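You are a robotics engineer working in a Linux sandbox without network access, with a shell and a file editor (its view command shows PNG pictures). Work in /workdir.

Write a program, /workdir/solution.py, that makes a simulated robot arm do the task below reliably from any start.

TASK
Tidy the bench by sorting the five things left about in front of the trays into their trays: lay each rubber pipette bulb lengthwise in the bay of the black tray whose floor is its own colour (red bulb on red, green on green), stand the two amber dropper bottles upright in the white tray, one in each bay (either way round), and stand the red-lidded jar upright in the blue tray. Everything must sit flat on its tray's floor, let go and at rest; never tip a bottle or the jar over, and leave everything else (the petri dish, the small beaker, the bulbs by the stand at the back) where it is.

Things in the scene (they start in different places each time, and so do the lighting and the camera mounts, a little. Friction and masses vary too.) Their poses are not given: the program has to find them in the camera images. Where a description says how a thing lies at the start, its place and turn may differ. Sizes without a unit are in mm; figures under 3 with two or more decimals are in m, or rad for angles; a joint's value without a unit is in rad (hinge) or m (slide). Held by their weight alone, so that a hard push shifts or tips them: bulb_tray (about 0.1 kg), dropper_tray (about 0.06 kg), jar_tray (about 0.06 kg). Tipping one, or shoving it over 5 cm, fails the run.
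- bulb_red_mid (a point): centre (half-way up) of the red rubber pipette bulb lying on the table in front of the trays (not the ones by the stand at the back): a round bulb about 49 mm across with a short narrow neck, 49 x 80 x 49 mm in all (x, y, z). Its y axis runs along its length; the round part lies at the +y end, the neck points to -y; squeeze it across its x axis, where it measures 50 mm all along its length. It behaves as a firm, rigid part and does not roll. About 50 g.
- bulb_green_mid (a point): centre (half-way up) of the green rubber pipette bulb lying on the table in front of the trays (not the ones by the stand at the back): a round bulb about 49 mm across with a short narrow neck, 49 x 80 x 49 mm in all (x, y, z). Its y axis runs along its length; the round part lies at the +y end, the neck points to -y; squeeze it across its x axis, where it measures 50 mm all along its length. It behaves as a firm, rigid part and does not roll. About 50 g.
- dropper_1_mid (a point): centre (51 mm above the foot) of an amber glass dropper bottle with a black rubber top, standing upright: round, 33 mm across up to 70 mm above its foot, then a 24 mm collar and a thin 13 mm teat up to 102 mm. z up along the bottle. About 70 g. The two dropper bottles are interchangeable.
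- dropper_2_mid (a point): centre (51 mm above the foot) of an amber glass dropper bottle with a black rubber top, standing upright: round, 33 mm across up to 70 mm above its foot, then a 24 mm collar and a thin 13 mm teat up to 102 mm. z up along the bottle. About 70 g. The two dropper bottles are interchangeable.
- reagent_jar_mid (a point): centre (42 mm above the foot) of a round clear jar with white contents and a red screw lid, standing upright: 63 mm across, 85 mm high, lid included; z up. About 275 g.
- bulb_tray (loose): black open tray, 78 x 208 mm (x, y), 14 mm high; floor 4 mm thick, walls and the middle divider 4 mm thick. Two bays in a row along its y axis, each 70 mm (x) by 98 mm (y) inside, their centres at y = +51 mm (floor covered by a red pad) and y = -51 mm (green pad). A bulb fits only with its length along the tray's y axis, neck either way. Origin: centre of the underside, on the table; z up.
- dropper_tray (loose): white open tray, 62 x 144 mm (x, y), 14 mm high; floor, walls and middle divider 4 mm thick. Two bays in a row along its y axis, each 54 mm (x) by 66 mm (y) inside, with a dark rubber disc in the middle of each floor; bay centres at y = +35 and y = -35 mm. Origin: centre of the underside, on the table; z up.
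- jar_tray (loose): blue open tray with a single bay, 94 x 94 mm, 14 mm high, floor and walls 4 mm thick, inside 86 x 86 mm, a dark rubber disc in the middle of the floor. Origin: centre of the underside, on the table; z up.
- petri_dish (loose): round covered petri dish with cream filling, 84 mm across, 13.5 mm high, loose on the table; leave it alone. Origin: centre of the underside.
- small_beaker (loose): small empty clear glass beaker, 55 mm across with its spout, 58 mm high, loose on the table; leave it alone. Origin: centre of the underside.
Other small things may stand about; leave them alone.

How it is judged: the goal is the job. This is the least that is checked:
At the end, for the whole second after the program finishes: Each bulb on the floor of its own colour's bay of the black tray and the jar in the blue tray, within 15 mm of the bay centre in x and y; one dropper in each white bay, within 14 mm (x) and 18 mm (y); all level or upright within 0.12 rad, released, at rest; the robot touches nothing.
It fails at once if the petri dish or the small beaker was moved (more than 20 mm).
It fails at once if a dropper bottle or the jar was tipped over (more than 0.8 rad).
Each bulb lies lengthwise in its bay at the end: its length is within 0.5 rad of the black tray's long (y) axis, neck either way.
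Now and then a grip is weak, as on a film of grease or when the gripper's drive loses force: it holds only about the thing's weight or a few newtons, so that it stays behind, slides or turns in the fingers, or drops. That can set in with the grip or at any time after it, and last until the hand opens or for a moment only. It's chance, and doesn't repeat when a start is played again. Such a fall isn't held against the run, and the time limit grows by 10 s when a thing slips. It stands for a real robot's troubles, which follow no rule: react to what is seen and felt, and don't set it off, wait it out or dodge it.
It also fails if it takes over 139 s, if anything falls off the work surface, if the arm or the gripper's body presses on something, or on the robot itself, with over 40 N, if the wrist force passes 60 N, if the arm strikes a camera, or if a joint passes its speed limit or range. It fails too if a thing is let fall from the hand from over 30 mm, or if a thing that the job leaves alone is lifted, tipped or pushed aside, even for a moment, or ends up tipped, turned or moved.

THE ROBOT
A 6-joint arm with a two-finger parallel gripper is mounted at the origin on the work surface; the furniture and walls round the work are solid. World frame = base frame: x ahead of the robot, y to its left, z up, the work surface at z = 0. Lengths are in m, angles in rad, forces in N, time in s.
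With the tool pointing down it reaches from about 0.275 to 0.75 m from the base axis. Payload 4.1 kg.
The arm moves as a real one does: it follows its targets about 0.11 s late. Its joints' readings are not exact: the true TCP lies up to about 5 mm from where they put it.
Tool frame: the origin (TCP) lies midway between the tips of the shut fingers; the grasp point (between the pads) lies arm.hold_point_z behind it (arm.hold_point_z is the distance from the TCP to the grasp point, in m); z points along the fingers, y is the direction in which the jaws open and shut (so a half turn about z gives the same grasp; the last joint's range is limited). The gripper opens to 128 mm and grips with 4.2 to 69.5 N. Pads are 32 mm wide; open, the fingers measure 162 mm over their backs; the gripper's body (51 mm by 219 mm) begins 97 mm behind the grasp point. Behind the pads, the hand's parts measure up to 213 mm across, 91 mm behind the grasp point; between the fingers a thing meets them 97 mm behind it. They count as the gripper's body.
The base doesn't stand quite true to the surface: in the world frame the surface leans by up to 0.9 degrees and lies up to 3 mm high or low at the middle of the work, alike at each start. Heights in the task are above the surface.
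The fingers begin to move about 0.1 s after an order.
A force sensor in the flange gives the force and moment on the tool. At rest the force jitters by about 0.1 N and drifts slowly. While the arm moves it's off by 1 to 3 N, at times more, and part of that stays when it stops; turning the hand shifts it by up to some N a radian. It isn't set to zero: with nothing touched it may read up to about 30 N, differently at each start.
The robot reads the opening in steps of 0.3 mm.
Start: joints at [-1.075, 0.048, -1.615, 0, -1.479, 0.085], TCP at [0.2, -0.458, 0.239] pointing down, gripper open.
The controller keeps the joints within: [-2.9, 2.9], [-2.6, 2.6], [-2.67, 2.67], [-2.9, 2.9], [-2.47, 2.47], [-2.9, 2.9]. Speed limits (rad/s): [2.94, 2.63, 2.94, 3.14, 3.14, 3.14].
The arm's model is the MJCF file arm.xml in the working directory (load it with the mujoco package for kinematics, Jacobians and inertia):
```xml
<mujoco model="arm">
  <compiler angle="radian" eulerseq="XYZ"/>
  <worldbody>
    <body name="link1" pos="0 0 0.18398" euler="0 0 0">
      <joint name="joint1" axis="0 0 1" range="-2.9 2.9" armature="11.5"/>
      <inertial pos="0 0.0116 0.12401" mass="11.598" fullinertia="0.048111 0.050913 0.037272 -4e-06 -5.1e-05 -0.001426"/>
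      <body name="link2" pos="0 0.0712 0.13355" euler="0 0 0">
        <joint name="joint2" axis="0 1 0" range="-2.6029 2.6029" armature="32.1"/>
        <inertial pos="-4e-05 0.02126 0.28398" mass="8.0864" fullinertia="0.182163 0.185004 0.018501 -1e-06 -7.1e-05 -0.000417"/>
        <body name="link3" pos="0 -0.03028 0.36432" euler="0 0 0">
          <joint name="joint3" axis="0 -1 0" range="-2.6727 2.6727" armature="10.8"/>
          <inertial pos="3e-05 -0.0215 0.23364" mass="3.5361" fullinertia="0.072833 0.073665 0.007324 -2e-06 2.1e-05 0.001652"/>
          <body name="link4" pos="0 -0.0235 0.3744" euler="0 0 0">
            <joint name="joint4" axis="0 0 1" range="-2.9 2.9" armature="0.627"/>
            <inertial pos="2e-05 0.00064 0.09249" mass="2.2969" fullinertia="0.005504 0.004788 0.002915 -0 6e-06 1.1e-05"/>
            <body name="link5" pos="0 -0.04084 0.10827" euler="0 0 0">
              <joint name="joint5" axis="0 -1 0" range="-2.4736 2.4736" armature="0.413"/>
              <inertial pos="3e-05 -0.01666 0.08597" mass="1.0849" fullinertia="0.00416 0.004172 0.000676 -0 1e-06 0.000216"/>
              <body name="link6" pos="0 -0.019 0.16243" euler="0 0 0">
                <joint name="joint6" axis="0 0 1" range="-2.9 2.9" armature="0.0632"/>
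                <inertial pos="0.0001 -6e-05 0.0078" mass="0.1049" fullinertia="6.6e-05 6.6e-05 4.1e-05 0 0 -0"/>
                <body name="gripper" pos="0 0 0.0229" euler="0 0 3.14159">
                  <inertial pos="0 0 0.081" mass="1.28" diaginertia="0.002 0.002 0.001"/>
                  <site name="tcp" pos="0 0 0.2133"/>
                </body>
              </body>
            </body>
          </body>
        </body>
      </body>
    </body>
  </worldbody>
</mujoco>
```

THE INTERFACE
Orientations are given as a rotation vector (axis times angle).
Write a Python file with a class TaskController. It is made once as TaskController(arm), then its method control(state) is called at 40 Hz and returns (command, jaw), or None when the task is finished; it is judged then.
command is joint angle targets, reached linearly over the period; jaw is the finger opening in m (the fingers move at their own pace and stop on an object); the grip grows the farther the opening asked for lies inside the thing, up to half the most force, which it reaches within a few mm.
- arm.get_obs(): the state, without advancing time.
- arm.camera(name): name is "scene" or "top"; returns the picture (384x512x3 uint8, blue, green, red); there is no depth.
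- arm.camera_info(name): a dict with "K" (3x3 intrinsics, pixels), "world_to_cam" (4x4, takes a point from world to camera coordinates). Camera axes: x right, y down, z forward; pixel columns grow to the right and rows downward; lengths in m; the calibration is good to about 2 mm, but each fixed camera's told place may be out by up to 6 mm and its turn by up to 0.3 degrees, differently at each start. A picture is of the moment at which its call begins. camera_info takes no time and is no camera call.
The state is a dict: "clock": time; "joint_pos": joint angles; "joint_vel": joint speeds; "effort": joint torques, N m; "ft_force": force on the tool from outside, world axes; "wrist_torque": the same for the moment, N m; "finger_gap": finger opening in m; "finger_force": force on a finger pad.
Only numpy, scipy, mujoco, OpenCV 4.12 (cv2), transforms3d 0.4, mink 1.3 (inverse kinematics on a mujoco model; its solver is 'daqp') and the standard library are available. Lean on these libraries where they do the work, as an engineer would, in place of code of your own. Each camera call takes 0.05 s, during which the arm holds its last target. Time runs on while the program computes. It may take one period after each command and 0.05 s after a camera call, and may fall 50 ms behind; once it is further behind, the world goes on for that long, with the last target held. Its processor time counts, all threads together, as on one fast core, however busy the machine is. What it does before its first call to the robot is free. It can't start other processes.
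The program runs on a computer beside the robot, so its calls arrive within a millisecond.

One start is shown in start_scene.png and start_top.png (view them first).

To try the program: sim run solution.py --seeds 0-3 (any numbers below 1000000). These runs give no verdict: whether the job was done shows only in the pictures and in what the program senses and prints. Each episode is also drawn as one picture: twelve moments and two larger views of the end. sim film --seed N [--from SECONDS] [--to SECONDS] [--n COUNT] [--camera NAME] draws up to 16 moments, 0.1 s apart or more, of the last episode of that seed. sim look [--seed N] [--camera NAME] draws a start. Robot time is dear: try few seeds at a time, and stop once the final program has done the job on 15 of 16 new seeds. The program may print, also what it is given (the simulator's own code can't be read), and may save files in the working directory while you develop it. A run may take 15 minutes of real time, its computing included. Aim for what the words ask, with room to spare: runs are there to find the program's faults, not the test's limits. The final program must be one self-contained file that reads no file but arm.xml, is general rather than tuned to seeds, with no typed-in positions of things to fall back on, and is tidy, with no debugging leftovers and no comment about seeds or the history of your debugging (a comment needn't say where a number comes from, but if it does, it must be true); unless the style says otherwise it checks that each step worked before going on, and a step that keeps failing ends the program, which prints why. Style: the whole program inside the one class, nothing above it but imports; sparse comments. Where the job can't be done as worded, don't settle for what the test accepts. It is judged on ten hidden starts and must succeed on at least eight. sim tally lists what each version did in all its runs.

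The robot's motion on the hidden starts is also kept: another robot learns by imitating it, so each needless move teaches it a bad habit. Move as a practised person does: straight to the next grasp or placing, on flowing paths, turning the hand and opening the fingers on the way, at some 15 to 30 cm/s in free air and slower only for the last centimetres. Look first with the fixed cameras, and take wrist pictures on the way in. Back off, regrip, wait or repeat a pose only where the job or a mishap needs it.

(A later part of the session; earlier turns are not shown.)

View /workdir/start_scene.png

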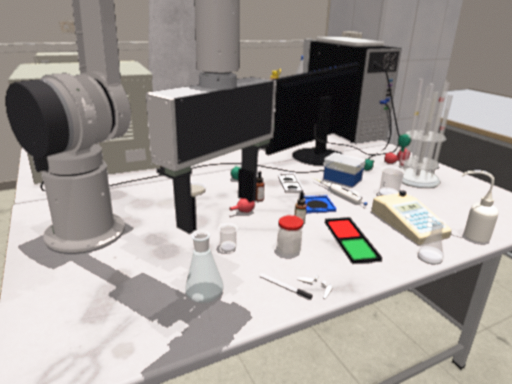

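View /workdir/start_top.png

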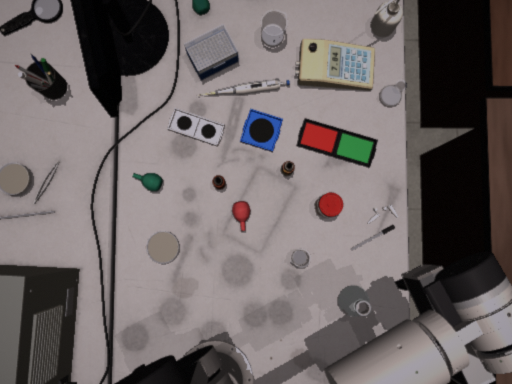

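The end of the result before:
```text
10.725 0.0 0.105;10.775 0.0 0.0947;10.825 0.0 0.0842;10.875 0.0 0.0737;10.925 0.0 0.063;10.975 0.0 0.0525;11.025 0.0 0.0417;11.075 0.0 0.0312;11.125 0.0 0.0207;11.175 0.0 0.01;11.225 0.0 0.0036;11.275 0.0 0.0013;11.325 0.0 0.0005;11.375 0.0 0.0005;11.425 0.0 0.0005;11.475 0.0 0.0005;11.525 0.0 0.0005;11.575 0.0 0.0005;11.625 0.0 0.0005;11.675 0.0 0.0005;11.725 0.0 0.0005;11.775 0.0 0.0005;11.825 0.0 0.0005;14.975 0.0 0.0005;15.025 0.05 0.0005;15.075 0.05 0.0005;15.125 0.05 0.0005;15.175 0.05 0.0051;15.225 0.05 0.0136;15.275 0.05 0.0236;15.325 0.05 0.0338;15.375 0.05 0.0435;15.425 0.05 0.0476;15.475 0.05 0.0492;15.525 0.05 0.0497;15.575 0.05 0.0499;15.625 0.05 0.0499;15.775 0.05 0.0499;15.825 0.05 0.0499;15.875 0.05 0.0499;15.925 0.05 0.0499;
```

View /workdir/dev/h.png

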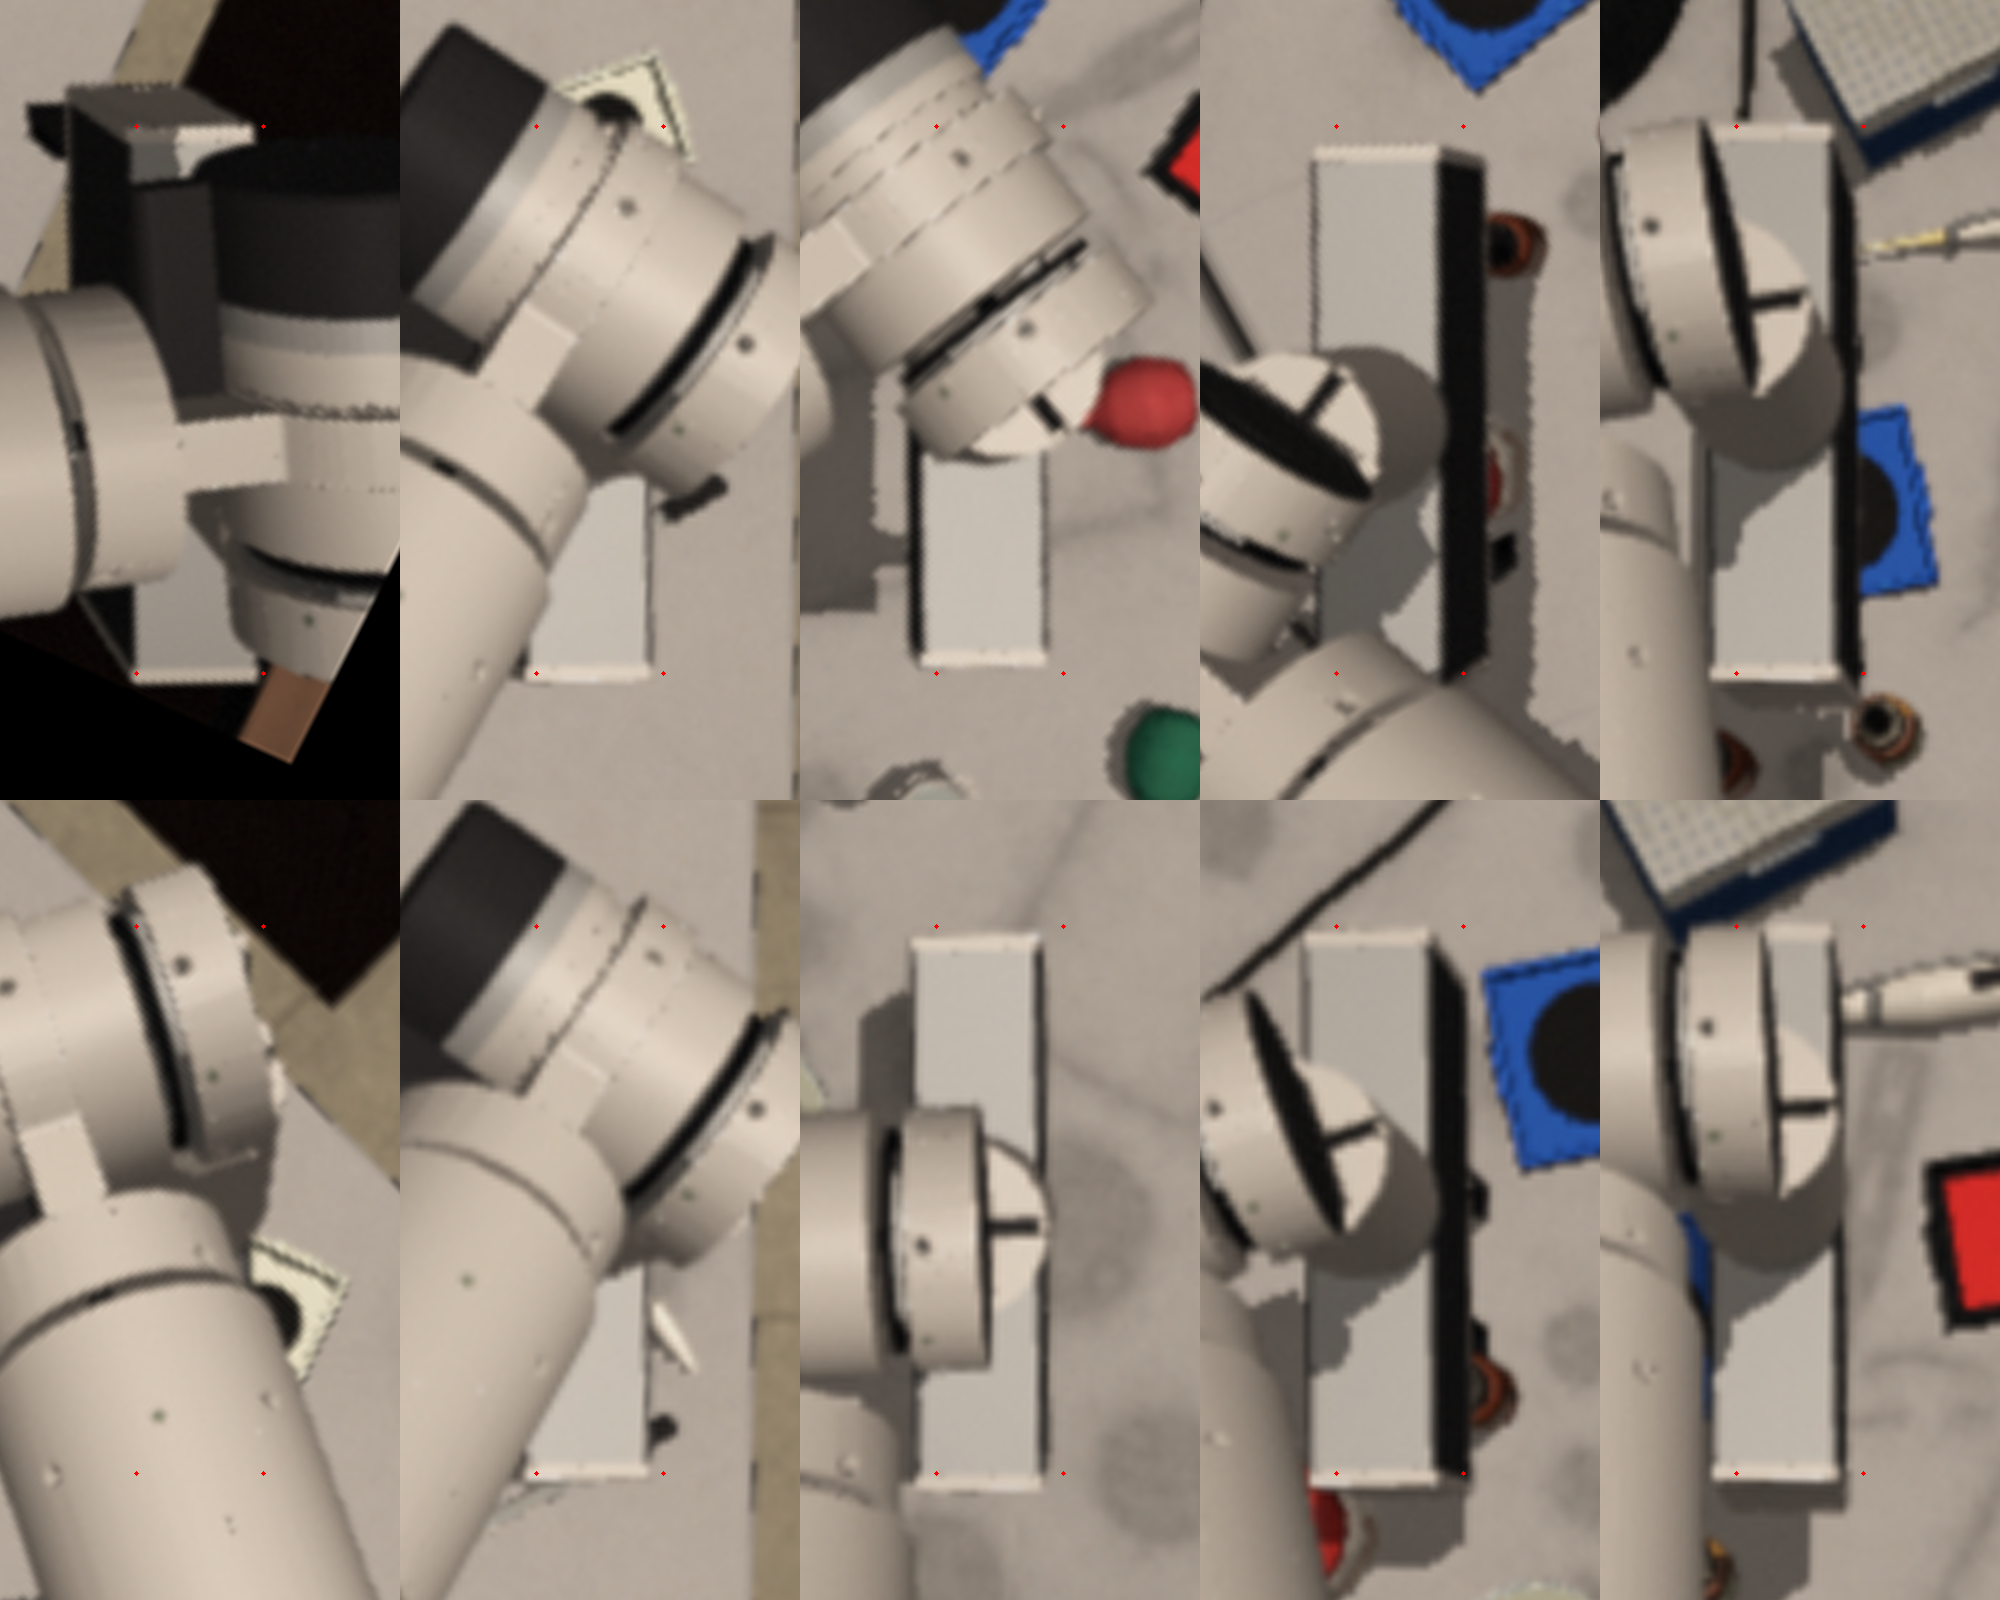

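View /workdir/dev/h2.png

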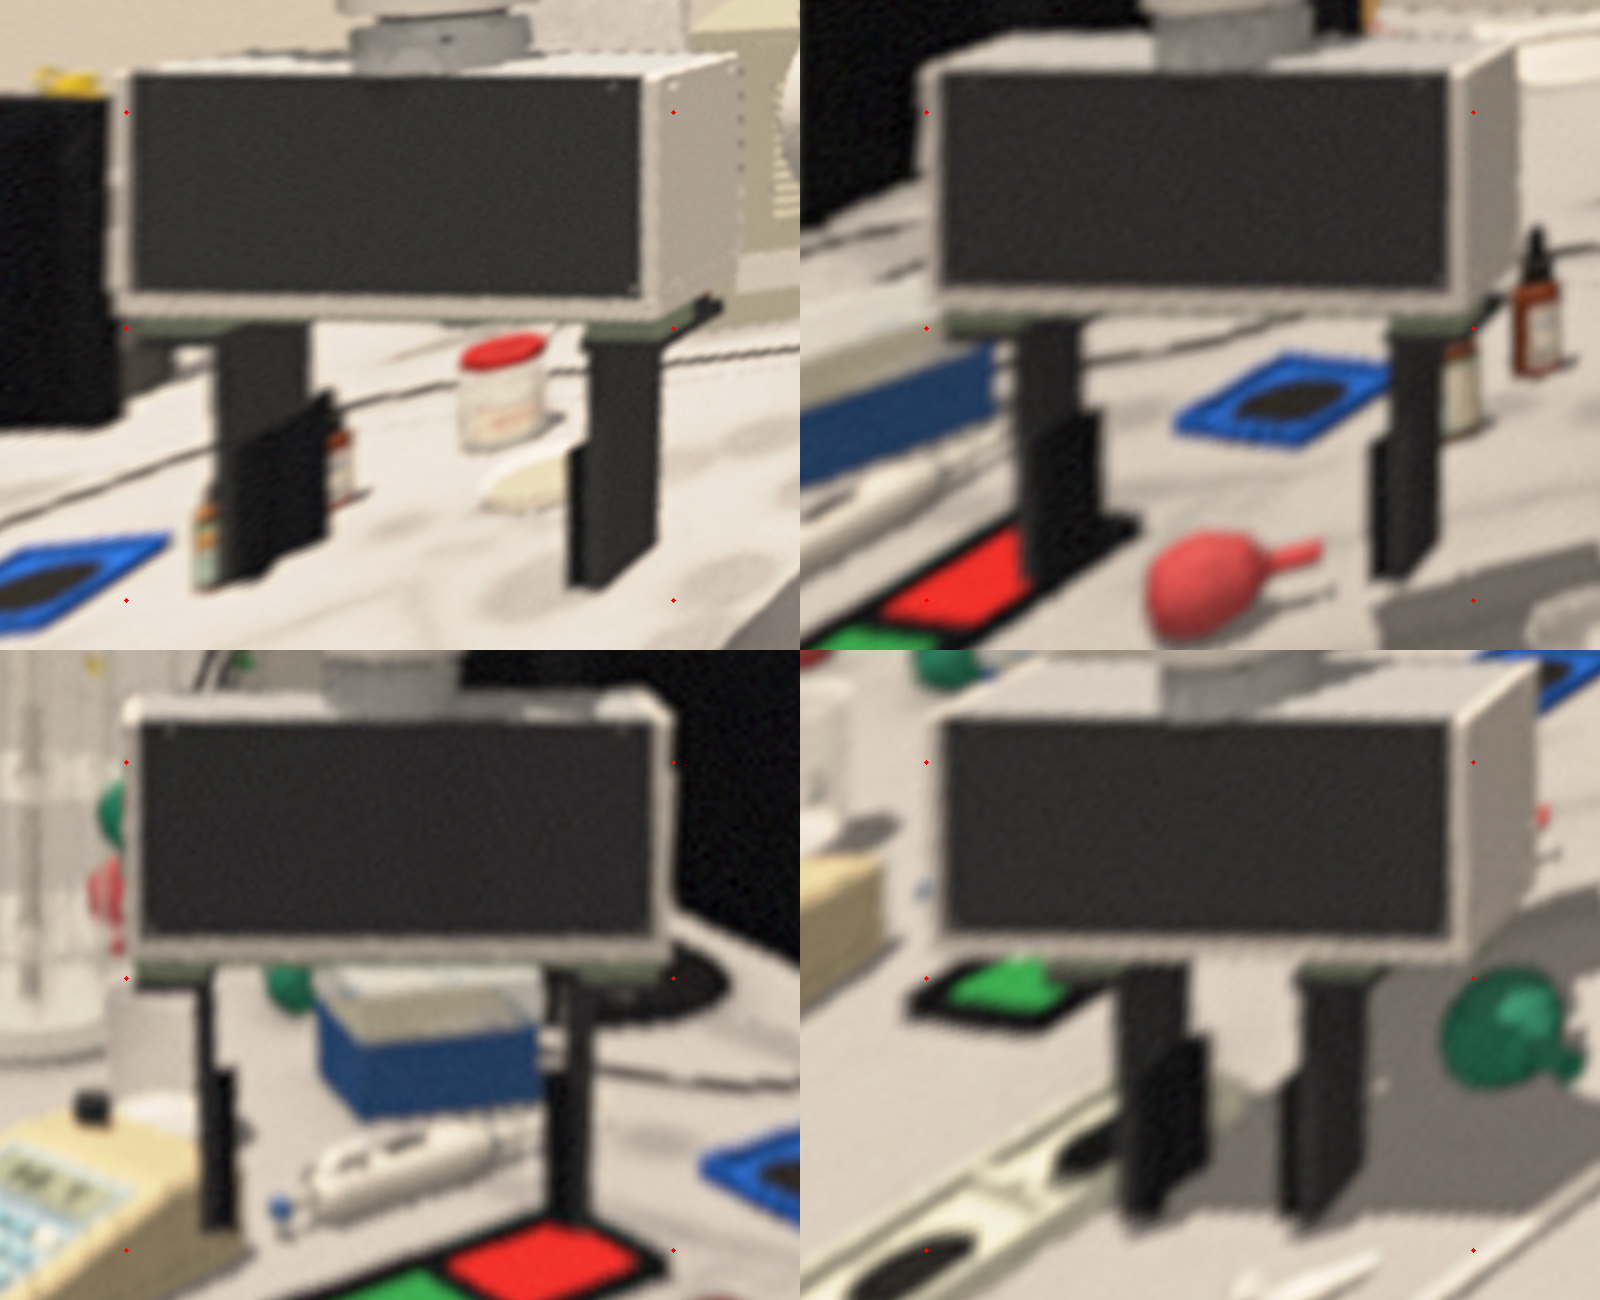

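```bash
cd /workdir/dev; cat > v5.py <<'E'
import pickle,cv2,numpy as np
D=[pickle.load(open(f's{i}.pkl','rb')) for i in range(12)]
# coordinates read off the contact sheets
P={0:[(158,280),(224,266),(438,411)],1:[(785,375),(1183,260),(1131,411)],2:[(1471,343),(1865,365),(1773,468)],3:[(150,871),(430,849),(419,943)],4:[(770,903),(960,860),(1106,944)],5:[(1444,891),(1841,893),(1782,977)],
6:[(219,229),(240,307),(429,387)],7:[(902,326),(1157,336),(1110,397)],8:[(1545,313),(1643,291),(1827,387)],9:[(161,826),(331,878),(409,1022)],10:[(757,817),(1167,871),(1051,949)],11:[(1530,827),(1502,893),(1806,954)]}
rows=[[] for _ in range(3)]
for k,ps in P.items():
  for j,(u,v) in enumerate(ps):
    u=(u%680)//2+90;v=(v%560)//2+50
    im=np.mean(D[k]['top'],0)[v-16:v+16,u-16:u+16]
    rows[j].append(cv2.resize((255*(im/255)**.7).astype(np.uint8),None,fx=10,fy=10,interpolation=0))
cv2.imwrite('d.png',np.vstack([np.hstack(r[a:a+6]) for r in rows for a in(0,6)]))
cv2.imwrite('st.png',np.vstack([np.hstack([cv2.resize(D[r*4+c]['top'][0][240:,360:],None,fx=3,fy=3,interpolation=2) for c in range(4)]) for r in range(3)]))
d=D[1]
def tri(a,b):
    Ps=[d[n+'_i']['K']@d[n+'_i']['world_to_cam'][:3] for n in('top','scene')]
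    X=cv2.triangulatePoints(*Ps,np.array(a,float)/2,np.array(b,float)/2);return (X[:3]/X[3]).ravel().round(3)
print('flask',tri((744,626),(1430-1024,440)),'mon bot',tri((248,243),(1560-1024,292)),'mon top',tri((205,190),(1566-1024,158)),'fl2',tri((820,182),(1900-1024,400)))
for k,ps in {0:[(375,240),(345,148),(92,350),(483,326),(420,133),(175,200)],6:[(473,340),(365,150),(374,335),(144,290),(440,150),(190,180)],10:[(872,832),(1165,765),(990,900),(1094,822),(1240,770),(985,770)],11:[(1681,886),(1862,772),(1772,853),(1864,906),(1938,785),(1695,780)]}.items():
  print([np.mean(D[k]['top'],0)[(v%560)//2+48:(v%560)//2+53,(u%680)//2+88:(u%680)//2+93].mean((0,1)).round().tolist() for u,v in ps])
E
python v5.py
```

View /workdir/dev/d.png

View /workdir/dev/st.png

```text
flask [ 0.203 -0.359  0.144] mon bot [0.695 0.272 0.045] mon top [0.69  0.25  0.307] fl2 [ 0.76  -0.477  0.106]
[[60.0, 63.0, 177.0], [40.0, 44.0, 212.0], [32.0, 36.0, 158.0], [71.0, 98.0, 40.0], [67.0, 141.0, 55.0], [144.0, 79.0, 46.0]]
[[69.0, 67.0, 157.0], [49.0, 52.0, 160.0], [48.0, 49.0, 152.0], [75.0, 92.0, 48.0], [81.0, 142.0, 67.0], [144.0, 77.0, 53.0]]
[[88.0, 89.0, 208.0], [51.0, 54.0, 224.0], [58.0, 63.0, 194.0], [92.0, 119.0, 60.0], [85.0, 160.0, 69.0], [194.0, 110.0, 68.0]]
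[[61.0, 60.0, 166.0], [31.0, 33.0, 172.0], [32.0, 35.0, 152.0], [76.0, 99.0, 40.0], [67.0, 135.0, 49.0], [169.0, 77.0, 36.0]]
```

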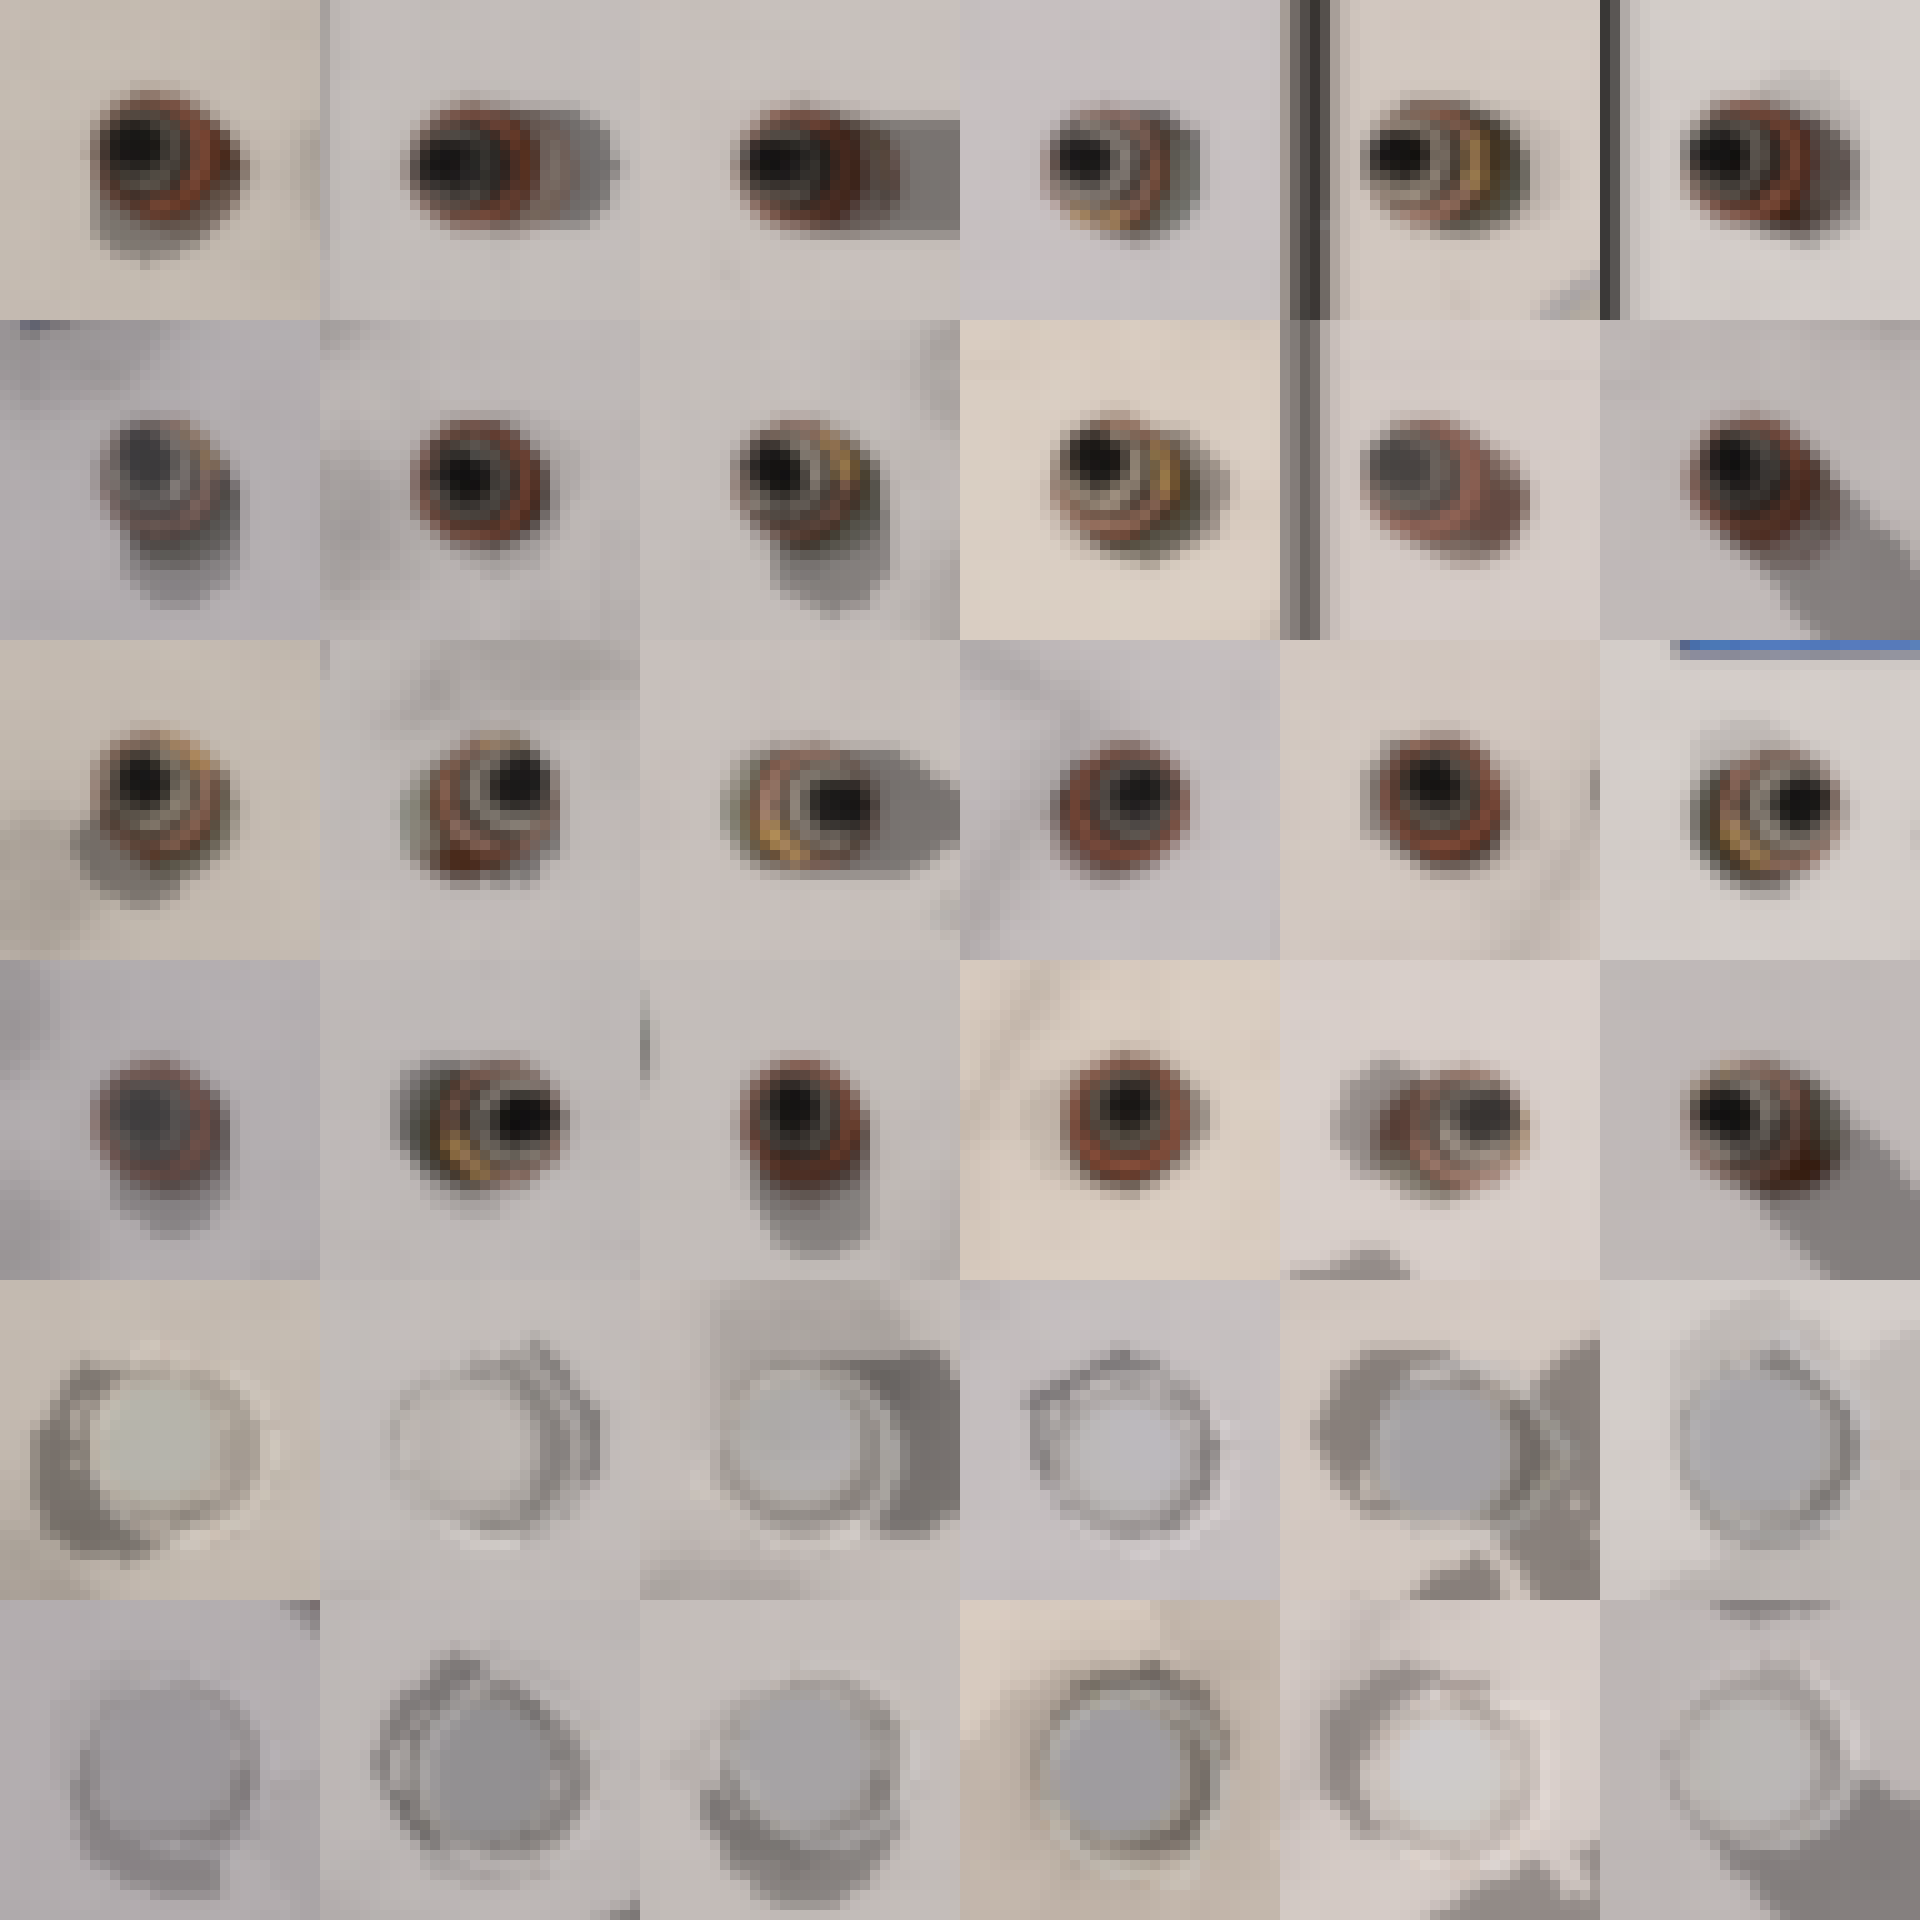

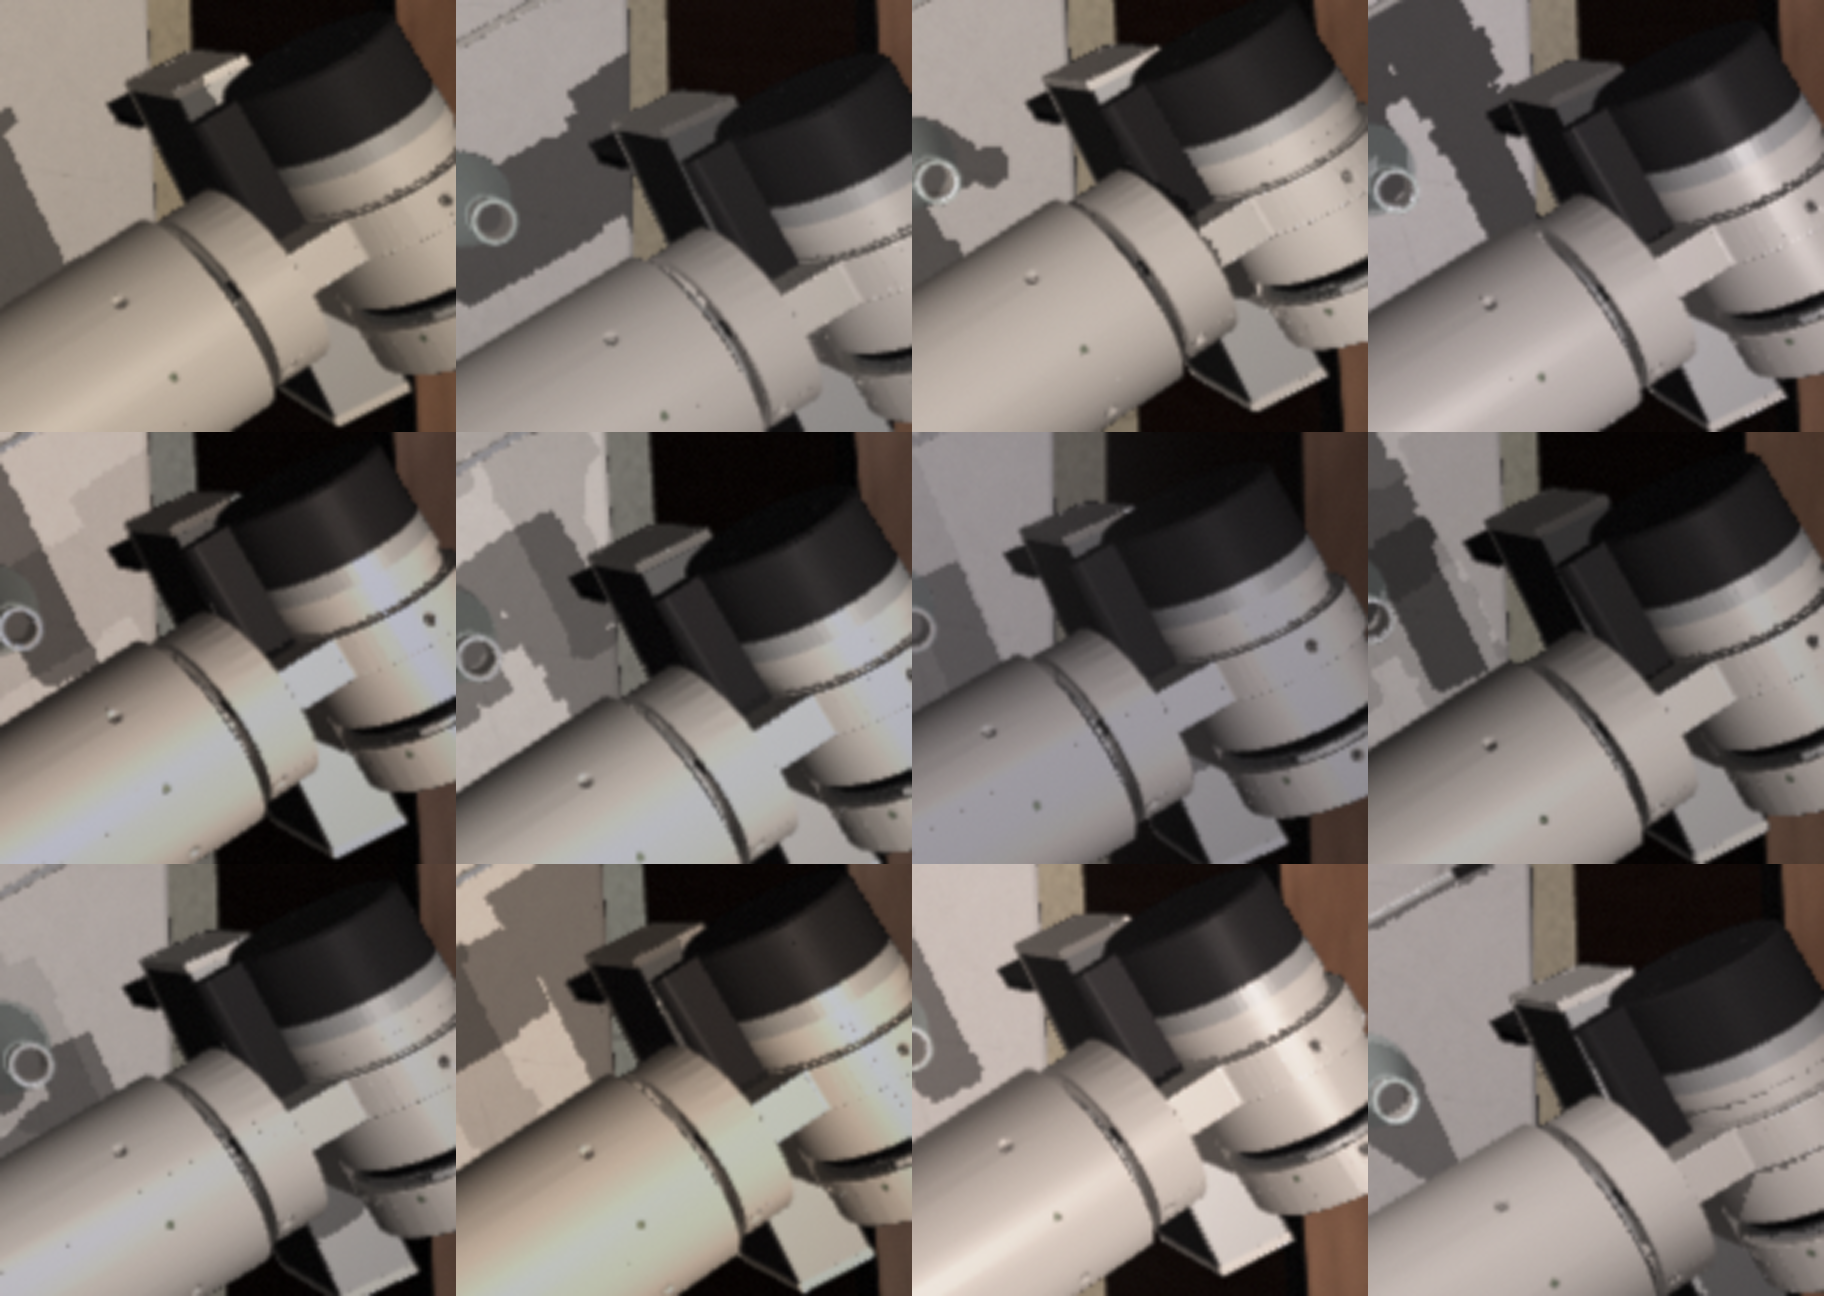

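```bash
cd /workdir; for s in $(seq 100 139); do echo $s; done | xargs -P3 -I{} sim look --seed {} --camera top >/dev/null; ls pics | wc -l
cd dev; cat > v6.py <<'E'
import pickle,cv2,numpy as np,mujoco
L,S=pickle.load(open('probe.pkl','rb'))
m=mujoco.MjModel.from_xml_path('../arm.xml');d=mujoco.MjData(m)
C=[('link2',(0,-.05,0),(0,.09,0),.09),('link2',(0,.03,0),(0,.03,.36),.06),('link3',(0,-.04,0),(0,.10,0),.085),('link3',(0,-.0235,.05),(0,-.0235,.27),.035),('link4',(0,0,-.10),(0,0,.04),.056),('link5',(0,0,0),(0,.075,0),.052),('link5',(0,-.019,0),(0,-.019,.17),.036)]
o=[]
for s in S[1:]:
    d.qpos[:]=s['obs']['joint_pos'];mujoco.mj_kinematics(m,d);i=s['top_i'];P=i['K']@i['world_to_cam'][:3]
    im=cv2.resize(s['top'],None,fx=1.3,fy=1.3);mk=np.zeros(im.shape[:2],np.uint8)
    for b,a,e,r in C:
        for p in np.linspace(a,e,8):
            u=P@np.r_[d.body(b).xpos+d.body(b).xmat.reshape(3,3)@p,1];cv2.circle(mk,tuple((1.3*u[:2]/u[2]).astype(int)),int(1.3*505*r/u[2]),255,-1)
    cv2.drawContours(im,cv2.findContours(mk,0,1)[0],-1,(0,255,255));o.append(im)
cv2.imwrite('c.png',np.vstack([np.hstack(o[k:k+3]) for k in(0,3,6)]))
E
python v6.py
```

View /workdir/dev/c.png

```text
43
```

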